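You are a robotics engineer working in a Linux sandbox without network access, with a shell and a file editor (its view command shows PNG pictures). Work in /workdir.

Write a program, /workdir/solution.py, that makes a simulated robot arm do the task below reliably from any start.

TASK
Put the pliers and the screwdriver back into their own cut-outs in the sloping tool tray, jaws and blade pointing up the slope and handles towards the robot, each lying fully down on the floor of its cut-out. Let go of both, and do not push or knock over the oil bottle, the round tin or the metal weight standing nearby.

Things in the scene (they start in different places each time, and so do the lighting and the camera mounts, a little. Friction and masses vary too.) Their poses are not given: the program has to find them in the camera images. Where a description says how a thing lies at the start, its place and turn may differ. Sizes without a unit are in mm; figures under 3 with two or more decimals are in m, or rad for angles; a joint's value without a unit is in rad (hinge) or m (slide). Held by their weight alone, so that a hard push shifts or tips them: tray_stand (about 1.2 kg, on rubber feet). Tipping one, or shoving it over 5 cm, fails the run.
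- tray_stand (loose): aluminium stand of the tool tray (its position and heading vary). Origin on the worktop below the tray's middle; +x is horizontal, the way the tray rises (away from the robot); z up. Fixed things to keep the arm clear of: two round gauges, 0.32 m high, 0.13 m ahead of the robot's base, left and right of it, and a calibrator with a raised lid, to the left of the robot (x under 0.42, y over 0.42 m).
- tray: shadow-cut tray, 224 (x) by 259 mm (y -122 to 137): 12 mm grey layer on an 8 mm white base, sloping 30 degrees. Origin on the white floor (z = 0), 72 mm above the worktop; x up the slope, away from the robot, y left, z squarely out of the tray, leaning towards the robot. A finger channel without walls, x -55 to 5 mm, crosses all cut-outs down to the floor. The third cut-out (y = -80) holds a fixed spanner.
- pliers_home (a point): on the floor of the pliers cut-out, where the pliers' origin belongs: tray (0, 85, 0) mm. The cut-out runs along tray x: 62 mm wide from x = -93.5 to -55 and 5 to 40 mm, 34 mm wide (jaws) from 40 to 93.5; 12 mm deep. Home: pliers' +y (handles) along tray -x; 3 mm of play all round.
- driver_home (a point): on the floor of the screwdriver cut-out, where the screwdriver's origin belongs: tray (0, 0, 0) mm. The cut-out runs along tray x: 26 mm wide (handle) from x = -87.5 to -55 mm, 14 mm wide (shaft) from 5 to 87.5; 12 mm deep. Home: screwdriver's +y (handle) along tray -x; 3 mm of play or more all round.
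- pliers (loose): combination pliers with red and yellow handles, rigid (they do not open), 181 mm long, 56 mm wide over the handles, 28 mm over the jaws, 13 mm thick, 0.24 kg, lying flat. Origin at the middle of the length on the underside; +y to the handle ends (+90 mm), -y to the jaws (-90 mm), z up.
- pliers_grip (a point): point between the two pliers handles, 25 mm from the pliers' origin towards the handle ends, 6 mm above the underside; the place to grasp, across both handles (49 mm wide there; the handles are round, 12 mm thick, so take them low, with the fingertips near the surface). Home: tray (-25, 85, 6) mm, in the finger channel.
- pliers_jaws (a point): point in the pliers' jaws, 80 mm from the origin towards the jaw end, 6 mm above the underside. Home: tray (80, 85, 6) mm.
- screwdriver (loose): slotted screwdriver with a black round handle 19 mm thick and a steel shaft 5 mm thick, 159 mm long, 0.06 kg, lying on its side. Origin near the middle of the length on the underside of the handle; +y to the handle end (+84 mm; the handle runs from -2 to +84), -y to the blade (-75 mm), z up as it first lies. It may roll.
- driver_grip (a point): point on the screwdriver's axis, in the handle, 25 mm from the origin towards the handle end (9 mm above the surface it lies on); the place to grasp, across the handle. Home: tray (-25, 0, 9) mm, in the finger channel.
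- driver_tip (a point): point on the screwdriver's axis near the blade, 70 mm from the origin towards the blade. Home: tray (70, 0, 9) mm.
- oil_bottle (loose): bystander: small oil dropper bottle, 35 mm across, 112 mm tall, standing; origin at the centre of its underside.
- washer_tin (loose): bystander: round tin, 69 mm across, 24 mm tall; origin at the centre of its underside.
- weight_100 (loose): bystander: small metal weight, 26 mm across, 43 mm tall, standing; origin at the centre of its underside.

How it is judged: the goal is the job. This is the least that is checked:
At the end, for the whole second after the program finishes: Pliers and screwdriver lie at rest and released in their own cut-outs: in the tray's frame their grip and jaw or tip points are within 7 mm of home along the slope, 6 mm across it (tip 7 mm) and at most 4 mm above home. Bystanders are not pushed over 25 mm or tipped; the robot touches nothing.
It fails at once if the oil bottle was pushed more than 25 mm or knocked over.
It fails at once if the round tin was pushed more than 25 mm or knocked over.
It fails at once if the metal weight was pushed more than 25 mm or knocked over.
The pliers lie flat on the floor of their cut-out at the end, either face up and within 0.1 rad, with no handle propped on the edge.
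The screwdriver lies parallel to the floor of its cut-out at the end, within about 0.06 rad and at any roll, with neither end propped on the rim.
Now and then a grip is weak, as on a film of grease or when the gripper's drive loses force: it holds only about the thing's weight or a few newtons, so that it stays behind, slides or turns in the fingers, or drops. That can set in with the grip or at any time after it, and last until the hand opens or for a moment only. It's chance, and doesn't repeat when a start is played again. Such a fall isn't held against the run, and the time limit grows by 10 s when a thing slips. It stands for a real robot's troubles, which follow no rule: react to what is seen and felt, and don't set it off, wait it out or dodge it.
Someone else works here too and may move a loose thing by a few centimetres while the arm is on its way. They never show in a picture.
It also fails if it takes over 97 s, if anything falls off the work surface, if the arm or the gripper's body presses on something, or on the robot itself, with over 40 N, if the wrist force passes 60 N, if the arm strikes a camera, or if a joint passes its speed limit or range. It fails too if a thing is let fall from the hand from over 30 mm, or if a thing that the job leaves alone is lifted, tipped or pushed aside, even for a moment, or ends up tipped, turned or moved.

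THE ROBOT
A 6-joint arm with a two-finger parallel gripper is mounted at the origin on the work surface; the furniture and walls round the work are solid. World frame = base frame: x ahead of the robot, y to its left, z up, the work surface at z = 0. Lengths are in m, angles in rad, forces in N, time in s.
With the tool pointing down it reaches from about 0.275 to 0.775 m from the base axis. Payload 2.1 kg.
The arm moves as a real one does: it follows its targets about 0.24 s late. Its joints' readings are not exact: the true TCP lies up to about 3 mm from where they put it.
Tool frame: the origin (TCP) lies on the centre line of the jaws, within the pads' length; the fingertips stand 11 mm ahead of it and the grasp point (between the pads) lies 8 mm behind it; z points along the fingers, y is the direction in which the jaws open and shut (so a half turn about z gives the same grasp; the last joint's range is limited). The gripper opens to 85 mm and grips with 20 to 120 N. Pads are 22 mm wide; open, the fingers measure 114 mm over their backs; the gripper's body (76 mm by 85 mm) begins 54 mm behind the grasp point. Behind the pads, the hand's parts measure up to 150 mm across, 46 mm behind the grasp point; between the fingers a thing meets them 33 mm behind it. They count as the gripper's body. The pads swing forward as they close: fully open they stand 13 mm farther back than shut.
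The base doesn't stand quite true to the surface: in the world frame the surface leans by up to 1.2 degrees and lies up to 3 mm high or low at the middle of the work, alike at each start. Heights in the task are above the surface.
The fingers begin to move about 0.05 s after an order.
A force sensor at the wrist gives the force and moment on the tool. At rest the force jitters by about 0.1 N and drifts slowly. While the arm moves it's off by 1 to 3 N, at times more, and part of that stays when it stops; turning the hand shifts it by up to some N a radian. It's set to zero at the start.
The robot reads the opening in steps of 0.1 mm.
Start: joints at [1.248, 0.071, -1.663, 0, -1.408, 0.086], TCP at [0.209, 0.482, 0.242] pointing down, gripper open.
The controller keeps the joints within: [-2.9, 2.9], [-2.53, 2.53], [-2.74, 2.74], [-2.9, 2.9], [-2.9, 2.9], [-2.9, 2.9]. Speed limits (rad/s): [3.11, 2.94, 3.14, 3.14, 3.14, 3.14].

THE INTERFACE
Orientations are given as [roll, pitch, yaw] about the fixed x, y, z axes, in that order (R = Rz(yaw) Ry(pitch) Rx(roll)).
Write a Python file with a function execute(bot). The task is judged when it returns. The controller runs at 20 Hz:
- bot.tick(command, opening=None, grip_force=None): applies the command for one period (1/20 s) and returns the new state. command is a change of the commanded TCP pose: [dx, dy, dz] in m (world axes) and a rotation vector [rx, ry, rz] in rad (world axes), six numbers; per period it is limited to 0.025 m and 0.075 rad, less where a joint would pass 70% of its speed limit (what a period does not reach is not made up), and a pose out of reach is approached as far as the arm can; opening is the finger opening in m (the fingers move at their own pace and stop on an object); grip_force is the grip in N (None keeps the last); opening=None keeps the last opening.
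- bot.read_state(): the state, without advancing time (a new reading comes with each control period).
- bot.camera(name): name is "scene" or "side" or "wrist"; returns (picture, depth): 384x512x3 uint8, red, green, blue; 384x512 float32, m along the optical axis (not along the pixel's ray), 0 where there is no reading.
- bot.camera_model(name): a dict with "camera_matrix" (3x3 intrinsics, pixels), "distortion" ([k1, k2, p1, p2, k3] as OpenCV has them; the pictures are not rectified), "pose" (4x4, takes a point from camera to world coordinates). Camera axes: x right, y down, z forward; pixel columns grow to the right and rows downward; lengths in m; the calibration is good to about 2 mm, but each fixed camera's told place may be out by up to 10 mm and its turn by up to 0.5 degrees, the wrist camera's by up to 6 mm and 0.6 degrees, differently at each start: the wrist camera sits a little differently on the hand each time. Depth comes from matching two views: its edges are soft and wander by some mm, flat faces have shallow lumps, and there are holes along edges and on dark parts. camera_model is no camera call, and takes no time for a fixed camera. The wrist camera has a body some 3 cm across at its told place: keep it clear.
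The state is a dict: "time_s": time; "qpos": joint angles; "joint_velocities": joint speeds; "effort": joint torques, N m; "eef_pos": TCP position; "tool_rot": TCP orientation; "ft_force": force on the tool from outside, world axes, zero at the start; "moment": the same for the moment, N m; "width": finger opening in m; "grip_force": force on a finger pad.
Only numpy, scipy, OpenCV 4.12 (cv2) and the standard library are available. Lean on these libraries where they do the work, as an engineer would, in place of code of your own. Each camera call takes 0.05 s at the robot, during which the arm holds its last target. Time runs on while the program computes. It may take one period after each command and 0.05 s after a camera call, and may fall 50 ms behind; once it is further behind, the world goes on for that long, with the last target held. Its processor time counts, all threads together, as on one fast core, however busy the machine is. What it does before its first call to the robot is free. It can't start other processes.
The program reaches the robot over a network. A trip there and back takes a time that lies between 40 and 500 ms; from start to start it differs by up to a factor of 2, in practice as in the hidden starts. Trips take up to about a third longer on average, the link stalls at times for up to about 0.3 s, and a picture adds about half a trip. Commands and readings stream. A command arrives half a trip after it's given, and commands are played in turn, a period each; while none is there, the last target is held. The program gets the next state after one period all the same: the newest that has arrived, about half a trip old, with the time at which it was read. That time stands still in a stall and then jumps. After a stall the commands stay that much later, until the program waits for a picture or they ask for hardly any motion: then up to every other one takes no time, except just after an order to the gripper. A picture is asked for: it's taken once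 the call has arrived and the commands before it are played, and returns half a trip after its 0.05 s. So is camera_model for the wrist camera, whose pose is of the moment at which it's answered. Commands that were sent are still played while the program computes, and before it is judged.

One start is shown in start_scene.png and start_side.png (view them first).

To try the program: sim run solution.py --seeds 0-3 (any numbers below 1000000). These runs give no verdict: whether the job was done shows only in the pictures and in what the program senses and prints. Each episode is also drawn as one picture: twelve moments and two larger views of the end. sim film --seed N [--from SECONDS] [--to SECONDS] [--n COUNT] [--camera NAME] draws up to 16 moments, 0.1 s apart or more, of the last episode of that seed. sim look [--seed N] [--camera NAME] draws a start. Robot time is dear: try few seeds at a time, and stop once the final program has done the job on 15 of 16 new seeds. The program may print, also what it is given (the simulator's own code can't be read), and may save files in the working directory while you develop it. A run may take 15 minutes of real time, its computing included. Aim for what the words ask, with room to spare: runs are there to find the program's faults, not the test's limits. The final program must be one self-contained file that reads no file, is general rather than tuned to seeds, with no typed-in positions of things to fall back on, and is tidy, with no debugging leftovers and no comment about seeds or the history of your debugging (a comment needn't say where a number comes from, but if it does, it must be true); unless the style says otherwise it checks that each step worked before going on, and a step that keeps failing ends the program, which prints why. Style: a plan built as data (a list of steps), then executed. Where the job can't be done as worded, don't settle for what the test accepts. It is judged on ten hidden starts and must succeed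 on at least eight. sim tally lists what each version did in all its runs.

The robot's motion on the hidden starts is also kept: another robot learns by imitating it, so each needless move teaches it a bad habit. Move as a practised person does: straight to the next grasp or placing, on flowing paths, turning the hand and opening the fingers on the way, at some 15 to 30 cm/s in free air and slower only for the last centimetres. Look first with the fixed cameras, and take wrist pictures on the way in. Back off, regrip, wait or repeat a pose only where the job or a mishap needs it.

View /workdir/start_scene.png

View /workdir/start_side.png

```bash
cd /workdir; ls -la; sim --help; which python python3; python3 -c "import numpy, scipy, cv2; print(numpy.__version__, scipy.__version__, cv2.__version__)"; nproc; python3 -c "import matplotlib"
```

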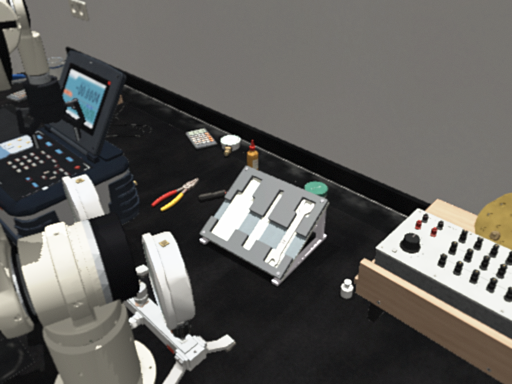

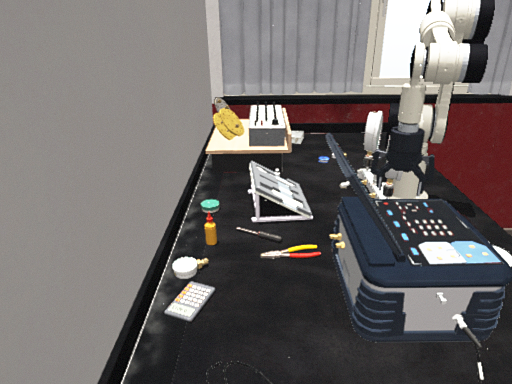

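```text
total 604
drwxr-xr-x  3 agent agent   4096 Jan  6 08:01 .
drwxr-xr-x 23 root  root    4096 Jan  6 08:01 ..
drwxr-xr-x  2 agent agent   4096 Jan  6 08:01 pics
-rw-r--r--  1 agent agent 275239 Jan  1  1970 start_scene.png
-rw-r--r--  1 agent agent 324424 Jan  1  1970 start_side.png
usage: sim [-h] {run,look,film,tally} ...

positional arguments:
  {run,look,film,tally}

options:
  -h, --help            show this help message and exit
/bin/python
/bin/python3
2.3.5 1.16.1 4.12.0
4
Traceback (most recent call last):
  File "<string>", line 1, in <module>
    import matplotlib
ModuleNotFoundError: No module named 'matplotlib'
```

```bash
cd /workdir; for c in run look film tally; do sim $c --help; done; ls pics; sim tally
```

```text
usage: sim run [-h] [--seeds SEEDS] [--film] program

positional arguments:
  program

options:
  -h, --help     show this help message and exit
  --seeds SEEDS
  --film
usage: sim look [-h] [--seed SEED] [--camera CAMERA]

options:
  -h, --help       show this help message and exit
  --seed SEED
  --camera CAMERA
usage: sim film [-h] [--seed SEED] [--from START] [--to STOP] [--n N]
                [--camera CAMERA]

options:
  -h, --help       show this help message and exit
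  --seed SEED
  --from START
  --to STOP
  --n N
  --camera CAMERA
usage: sim tally [-h] [program]

positional arguments:
  program

options:
  -h, --help  show this help message and exit
no runs yet
```

```bash
cd /workdir; mkdir -p data; cat > cap.py <<'E'
import numpy as np, pickle, time, os
def execute(bot):
    d={}
    d['s']=bot.read_state()
    for n in ['scene','side','wrist']:
        t=time.time()
        d[n]=bot.camera(n)+(bot.camera_model(n),)
        print(n, bot.read_state()['time_s'])
    for i in range(3): print(bot.tick([0]*6)['time_s'])
    print(d['s']); 
    for n in ['scene','side','wrist']: print(d[n][2])
    k=len(os.listdir('/workdir/data'))
    pickle.dump(d,open(f'/workdir/data/cap{k}.pkl','wb'))
E
time sim run cap.py --seeds 0-0; ls data pics
```

```text
seed 0: ran (2.81 s)
  peaks (forces smoothed over 0.04 s; joint_speed as a share of its limit): {'wrist_N': 0.02, 'joint_speed': 0.0}
  printed:
    scene 0.2583
    side 0.6
    wrist 1.1583
    1.2
    1.2583
    1.3
    {'time_s': 0.0, 'qpos': array([ 1.24750399e+00,  7.06293991e-02, -1.66374487e+00,  7.23827401e-05,
           -1.40771287e+00,  8.64960908e-02]), 'joint_velocities': array([ 0.0006393 , -0.00058984, -0.0010497 , -0.00046527, -0.00056618,
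            0.00015732]), 'effort': array([-2.73356081e-01, -2.73848024e+01,  2.14517589e+01, -8.24061242e-01,
            2.82442606e-02,  7.42561163e-03]), 'eef_pos': array([0.20907613, 0.4813722 , 0.24203306]), 'tool_rot': array([-3.14156422e+00,  4.98812779e-04,  1.16099614e+00]), 'ft_force': array([0., 0., 0.]), 'moment': array([-7.44216301e-05, -1.04713611e-03,  6.33423524e-04]), 'grip_force': 0.0, 'width': 0.085344}
    {'camera_matrix': array([[449.43396423,   0.        , 260.59799462],
           [  0.        , 449.43396423, 190.5181315 ],
           [  0.        ,   0.        ,   1.        ]]), 'distortion': array([-0.00628743,  0.        ,  0.        ,  0.        ,  0.        ]), 'pose': array([[ 0.68746373, -0.45688825,  0.56448804, -0.11541843],
           [-0.72552993, -0.39825019,  0.56125137, -0.55645674],
           [-0.03162169, -0.79539293, -0.60526866,  0.80673293],
           [ 0.        ,  0.        ,  0.        ,  1.        ]])}
    {'camera_matrix': array([[370.73649554,   0.        , 257.21250524],
           [  0.        , 370.73649554, 197.28084486],
           [  0.        ,   0.        ,   1.        ]]), 'distortion': array([-0.02792842,  0.        ,  0.        ,  0.        ,  0.        ]), 'pose': array([[-0.99934066, -0.01768332,  0.03171024,  0.53545318],
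           [-0.03615704,  0.40525793, -0.9134871 ,  1.34499227],
           [ 0.00330266, -0.91403135, -0.4056301 ,  0.60666735],
           [ 0.        ,  0.        ,  0.        ,  1.        ]])}
    {'camera_matrix': array([[265.13241371,   0.        , 255.19454345],
           [  0.        , 265.13241371, 189.82102864],
           [  0.        ,   0.        ,   1.        ]]), 'distortion': array([-0.00789631,  0.        ,  0.        ,  0.        ,  0.        ]), 'pose': array([[ 9.16974628e-01, -3.78412331e-01, -1.26339383e-01,
             2.38662232e-01],
           [-3.98945341e-01, -8.70083726e-01, -2.89476985e-01,
             5.57555248e-01],
           [-3.84180842e-04,  3.15845558e-01, -9.48810537e-01,
             3.73429781e-01],
           [ 0.00000000e+00,  0.00000000e+00,  0.00000000e+00,
             1.00000000e+00]])}
seed 0 drawn, picture: /workdir/pics/film_1_0.png
1 run
data:
cap0.pkl

pics:
film_1_0.png

real	0m13.335s
user	0m0.038s
sys	0m0.004s
```

```bash
cd /workdir; sed -i "/print(d\['s'\])/d; /print(d\[n\]\[2\])/d" cap.py; sim run cap.py --seeds 1-7 | grep -v drawn; cat > view.py <<'E'
import pickle, numpy as np, cv2, sys
rows=[]
for k in range(8):
    d=pickle.load(open(f'data/cap{k}.pkl','rb'))
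    a=d['scene'][0][100:340,110:400]; b=d['side'][0][130:370,130:420]
    rows.append(np.hstack([a,b]))
im=np.vstack([np.hstack(rows[i:i+2]) for i in range(0,8,2)])
cv2.imwrite('pics/all.png',cv2.resize(im,None,fx=1.6,fy=1.6,interpolation=cv2.INTER_CUBIC)[...,::-1])
E
python view.py
```

View /workdir/pics/all.png

View /workdir/pics/film_1_0.png

```text
seed 1: ran (2.63 s)
  peaks (forces smoothed over 0.04 s; joint_speed as a share of its limit): {'wrist_N': 0.02, 'joint_speed': 0.0}
  printed:
    scene 0.2083
    side 0.5083
    wrist 1.0
    1.05
    1.1
    1.15
seed 2: ran (3.06 s)
  peaks (forces smoothed over 0.04 s; joint_speed as a share of its limit): {'wrist_N': 0.02, 'joint_speed': 0.0}
  printed:
    scene 0.2917
    side 0.7
    wrist 1.3667
    1.4167
    1.4667
    1.5083
seed 3: ran (2.95 s)
  peaks (forces smoothed over 0.04 s; joint_speed as a share of its limit): {'wrist_N': 0.02, 'joint_speed': 0.0}
  printed:
    scene 0.2667
    side 0.65
    wrist 1.275
    1.325
    1.375
    1.425
seed 4: ran (3.39 s)
  peaks (forces smoothed over 0.04 s; joint_speed as a share of its limit): {'wrist_N': 0.02, 'joint_speed': 0.0}
  printed:
    scene 0.3417
    side 0.8417
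    wrist 1.6333
    1.675
    1.725
    1.7833
seed 5: ran (3.05 s)
  peaks (forces smoothed over 0.04 s; joint_speed as a share of its limit): {'wrist_N': 0.02, 'joint_speed': 0.0}
  printed:
    scene 0.2917
    side 0.7
    wrist 1.3417
    1.3917
    1.45
    1.4917
seed 6: ran (3.32 s)
  peaks (forces smoothed over 0.04 s; joint_speed as a share of its limit): {'wrist_N': 0.02, 'joint_speed': 0.0}
  printed:
    scene 0.3167
    side 0.775
    wrist 1.575
    1.6167
    1.6833
    1.725
seed 7: ran (2.91 s)
  peaks (forces smoothed over 0.04 s; joint_speed as a share of its limit): {'wrist_N': 0.02, 'joint_speed': 0.0}
  printed:
    scene 0.2667
    side 0.6417
    wrist 1.2417
    1.2833
    1.3333
    1.3833
7 run
```

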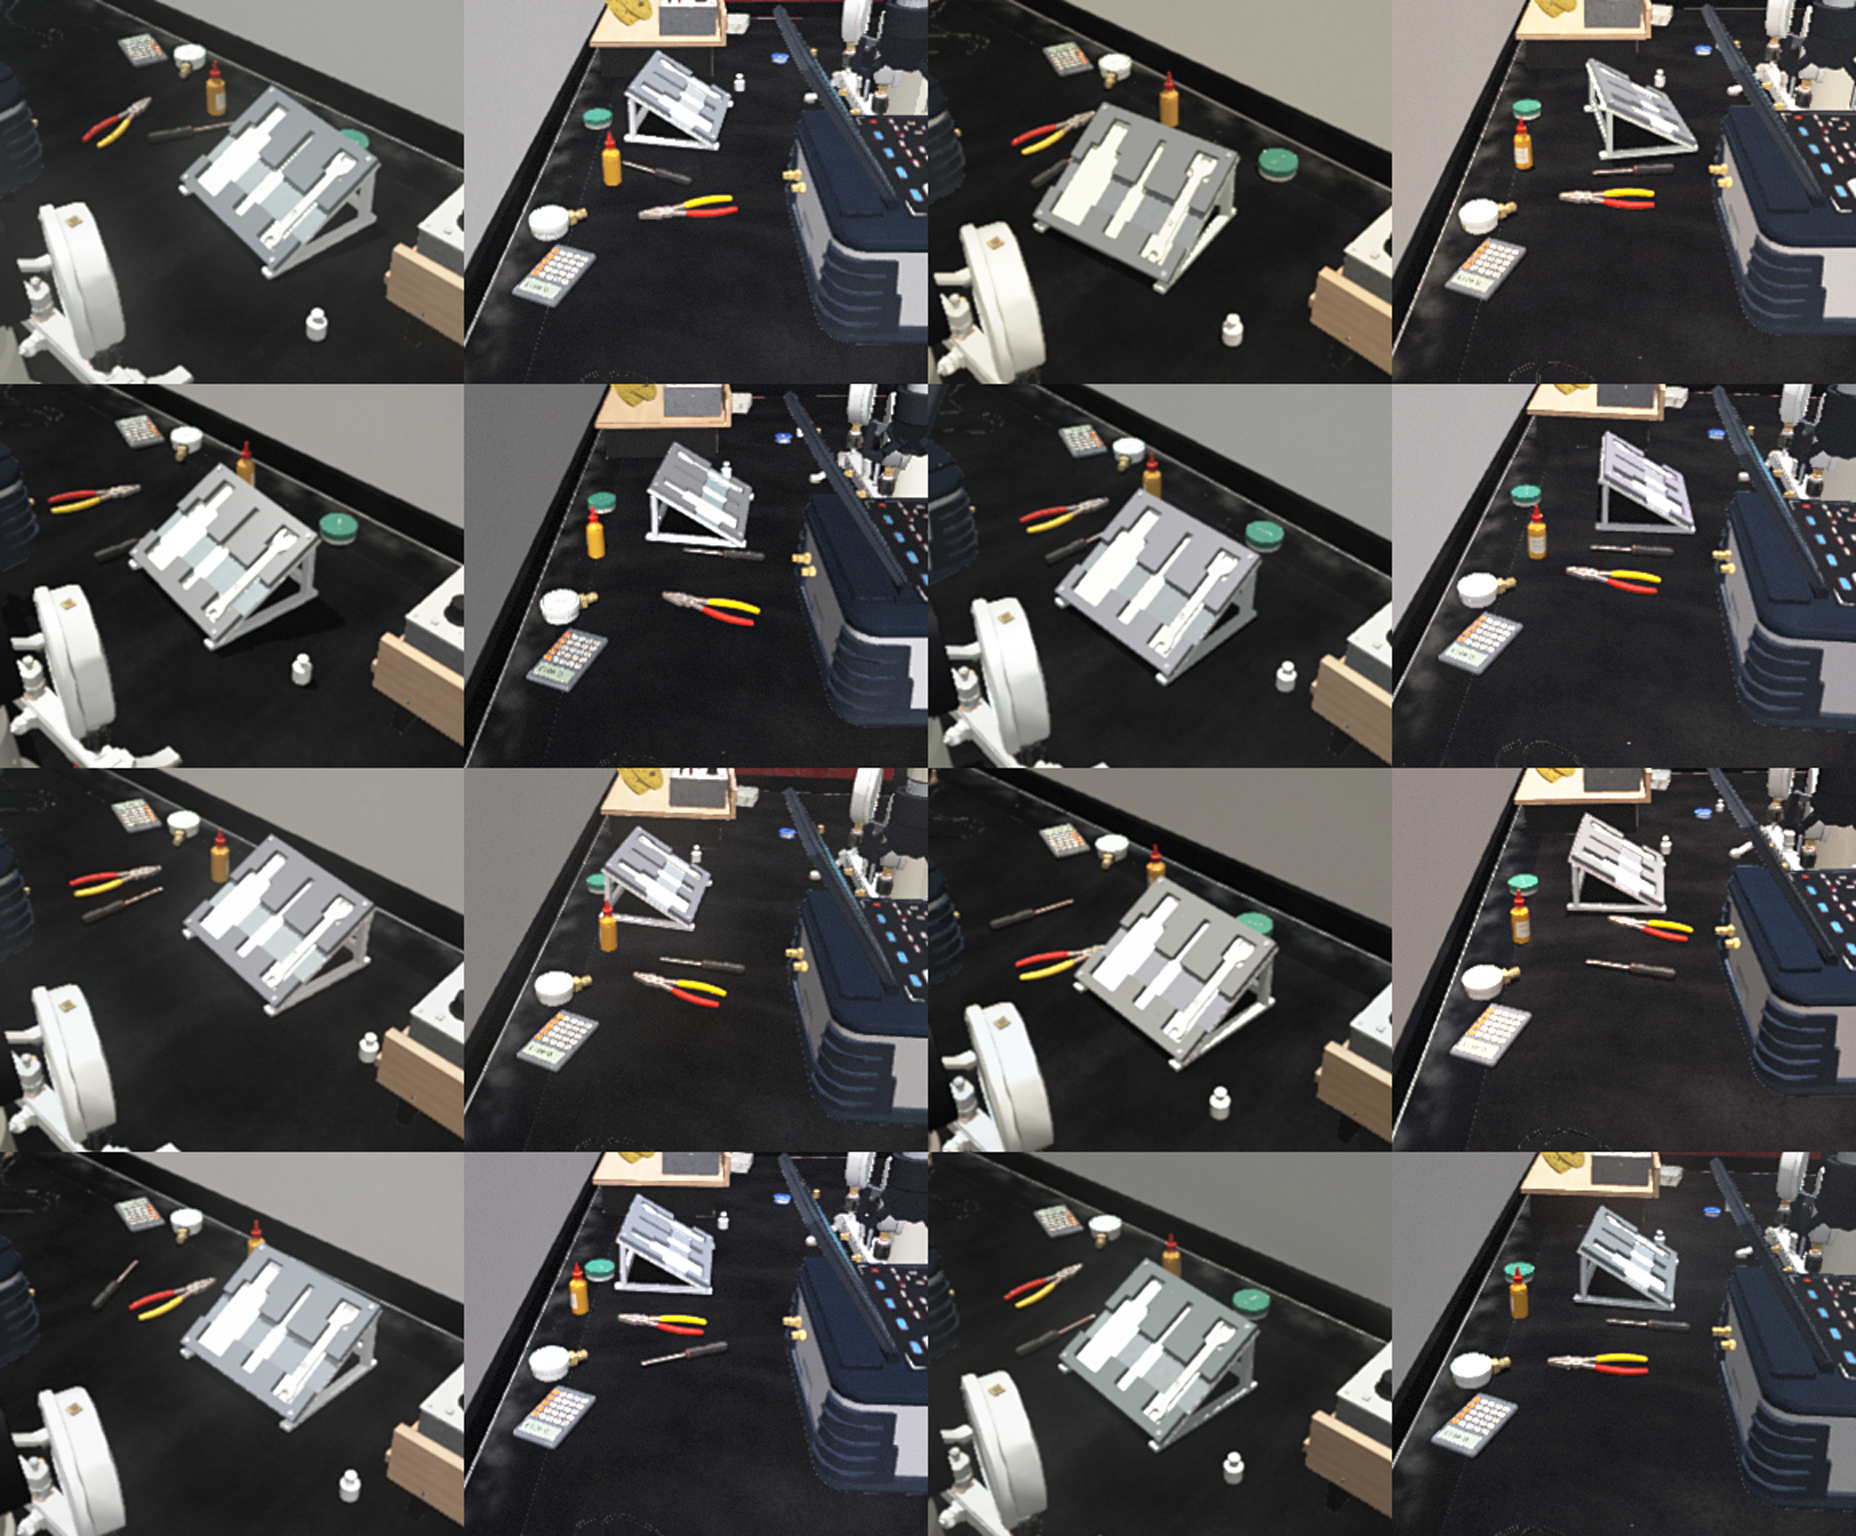

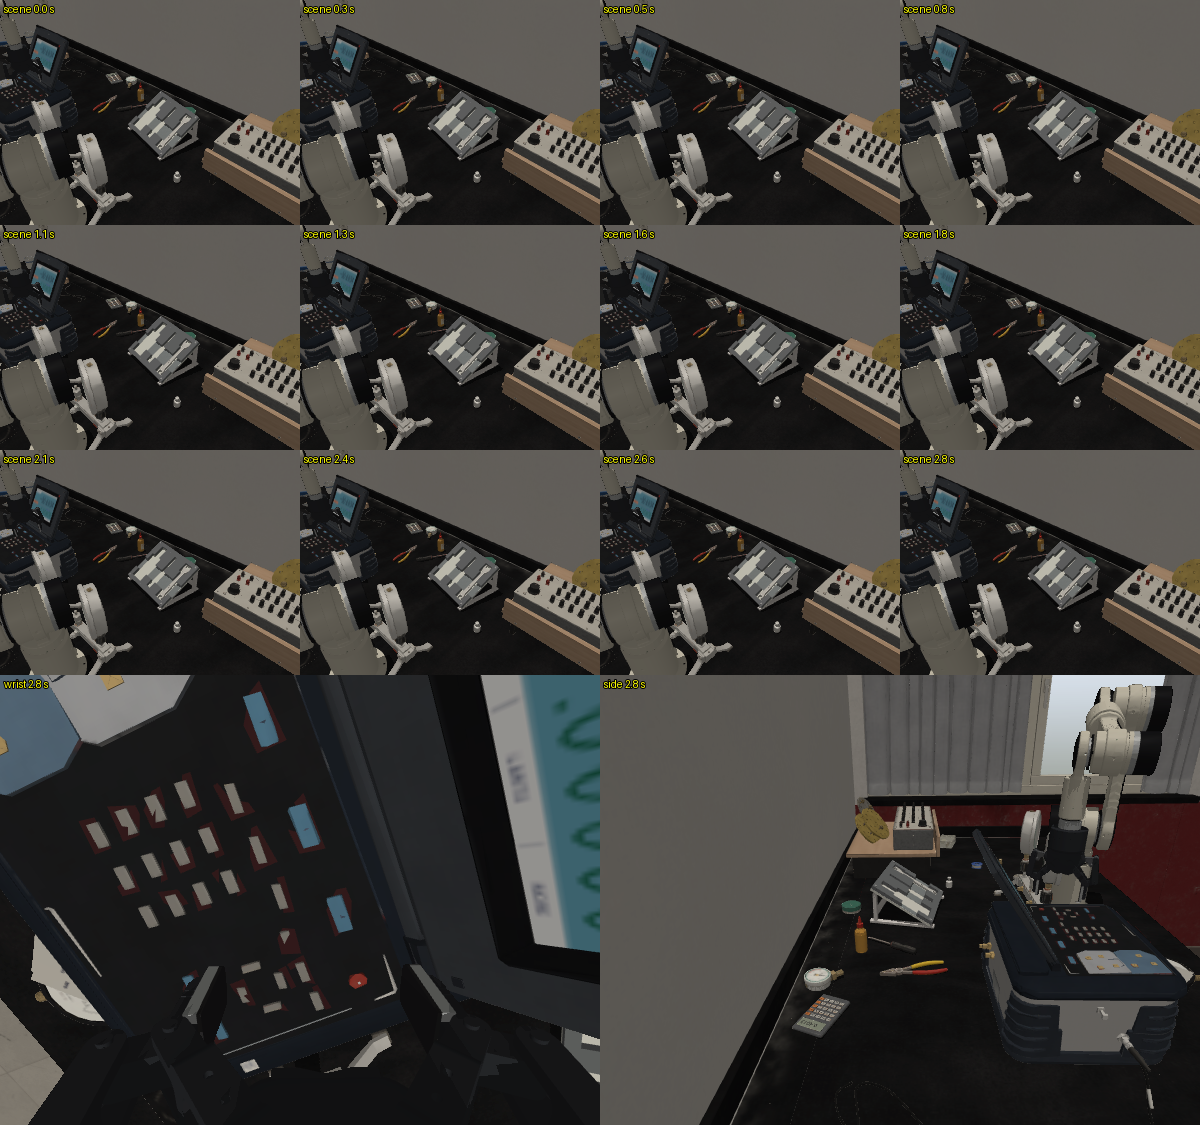

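```bash
cd /workdir; cat > lib.py <<'E'
import pickle, numpy as np, cv2
from scipy.spatial.transform import Rotation as Rot
def cloud(rgb,dep,m):
    v,u=np.mgrid[:384,:512]
    r=cv2.undistortPoints(np.stack([u,v],-1).reshape(-1,1,2).astype(np.float64),m['camera_matrix'],m['distortion']).reshape(384,512,2)
    P=np.dstack([r*dep[...,None],dep])
    T=m['pose']
    return P@T[:3,:3].T+T[:3,3]
def top(P,rgb,ok,x0=0,x1=.95,y0=-.55,y1=.85,res=.002):
    H=np.full((int((x1-x0)/res),int((y1-y0)/res)),-1.);C=np.zeros(H.shape+(3,),np.uint8)
    p=P[ok];c=rgb[ok];o=np.argsort(p[:,2]);p=p[o];c=c[o]
    i=((x1-p[:,0])/res).astype(int);j=((y1-p[:,1])/res).astype(int)
    k=(i>=0)&(i<H.shape[0])&(j>=0)&(j<H.shape[1])
    H[i[k],j[k]]=p[k,2];C[i[k],j[k]]=c[k]
    return H,C
E
cat > v2.py <<'E'
from lib import *
d=pickle.load(open('data/cap1.pkl','rb'))
Ps=np.concatenate([cloud(*d[n]) for n in ['scene','side','wrist']]);cs=np.concatenate([d[n][0] for n in ['scene','side','wrist']]);ok=np.concatenate([d[n][1]>0 for n in ['scene','side','wrist']])
H,C=top(Ps,cs,ok&(Ps[...,2]<.45))
h=cv2.applyColorMap(np.clip(H/.35*255,0,255).astype(np.uint8),cv2.COLORMAP_TURBO);h[H==-1]=0
im=np.vstack([h,C[...,::-1]]); im=cv2.resize(im,None,fx=1.6,fy=1.6,interpolation=0)
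for x in np.arange(0,.95,.1): 
    yy=int((.95-x)/.002*1.6); cv2.line(im,(0,yy),(im.shape[1],yy),(90,90,90)); cv2.putText(im,f'{x:.1f}',(0,yy),0,.4,(255,255,255))
for y in np.arange(-.5,.85,.1):
    xx=int((.85-y)/.002*1.6); cv2.line(im,(xx,0),(xx,760),(90,90,90)); cv2.putText(im,f'{y:.1f}',(xx,12),0,.4,(255,255,255))
cv2.imwrite('pics/top.png',im)
o=[]
for n in ['scene','side','wrist']:
    z=cloud(*d[n])[...,2]; h=cv2.applyColorMap(np.clip((z+.02)/.08*255,0,255).astype(np.uint8),cv2.COLORMAP_TURBO);h[d[n][1]==0]=0
    o.append(np.vstack([h,d[n][0][...,::-1]]))
cv2.imwrite('pics/dep.png',np.hstack(o))
for k in range(8):
    d=pickle.load(open(f'data/cap{k}.pkl','rb'));s=d['s']
    T=np.eye(4);T[:3,:3]=Rot.from_euler('xyz',s['tool_rot']).as_matrix();T[:3,3]=s['eef_pos']
    X=np.linalg.inv(T)@d['wrist'][2]['pose']
    print(np.round(X[:3,3]*1e3,1),np.round(Rot.from_matrix(X[:3,:3]).as_euler('xyz',True),2),np.round(d['wrist'][2]['camera_matrix'][[0,0,1],[0,2,2]],1), d['wrist'][2]['distortion'][0])
print(X)
E
python v2.py
```

View /workdir/pics/top.png

View /workdir/pics/dep.png

```text
[  81.6   -3.2 -131.4] [-1.838e+01 -2.000e-02  9.003e+01] [265.1 255.2 189.8] -0.007896311841447295
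[  81.6   -3.2 -131.4] [-1.838e+01 -2.000e-02  9.003e+01] [265.1 255.2 189.8] -0.007896311841447295
[  81.6   -3.2 -131.4] [-1.838e+01 -2.000e-02  9.003e+01] [265.1 255.2 189.8] -0.007896311841447295
[  81.6   -3.2 -131.4] [-1.838e+01 -2.000e-02  9.003e+01] [265.1 255.2 189.8] -0.007896311841447295
[  81.6   -3.2 -131.4] [-1.838e+01 -2.000e-02  9.003e+01] [265.1 255.2 189.8] -0.007896311841447295
[  81.6   -3.2 -131.4] [-1.838e+01 -2.000e-02  9.003e+01] [265.1 255.2 189.8] -0.007896311841447295
[  81.6   -3.2 -131.4] [-1.838e+01 -2.000e-02  9.003e+01] [265.1 255.2 189.8] -0.007896311841447295
[  81.6   -3.2 -131.4] [-1.838e+01 -2.000e-02  9.003e+01] [265.1 255.2 189.8] -0.007896311841447295
[[-5.65412215e-04 -9.48968896e-01 -3.15369172e-01  8.15930521e-02]
 [ 9.99999775e-01 -4.23039527e-04 -5.19900960e-04 -3.21976615e-03]
 [ 3.59956215e-04 -3.15369395e-01  9.48968922e-01 -1.31428560e-01]
 [ 0.00000000e+00  0.00000000e+00  0.00000000e+00  1.00000000e+00]]
```

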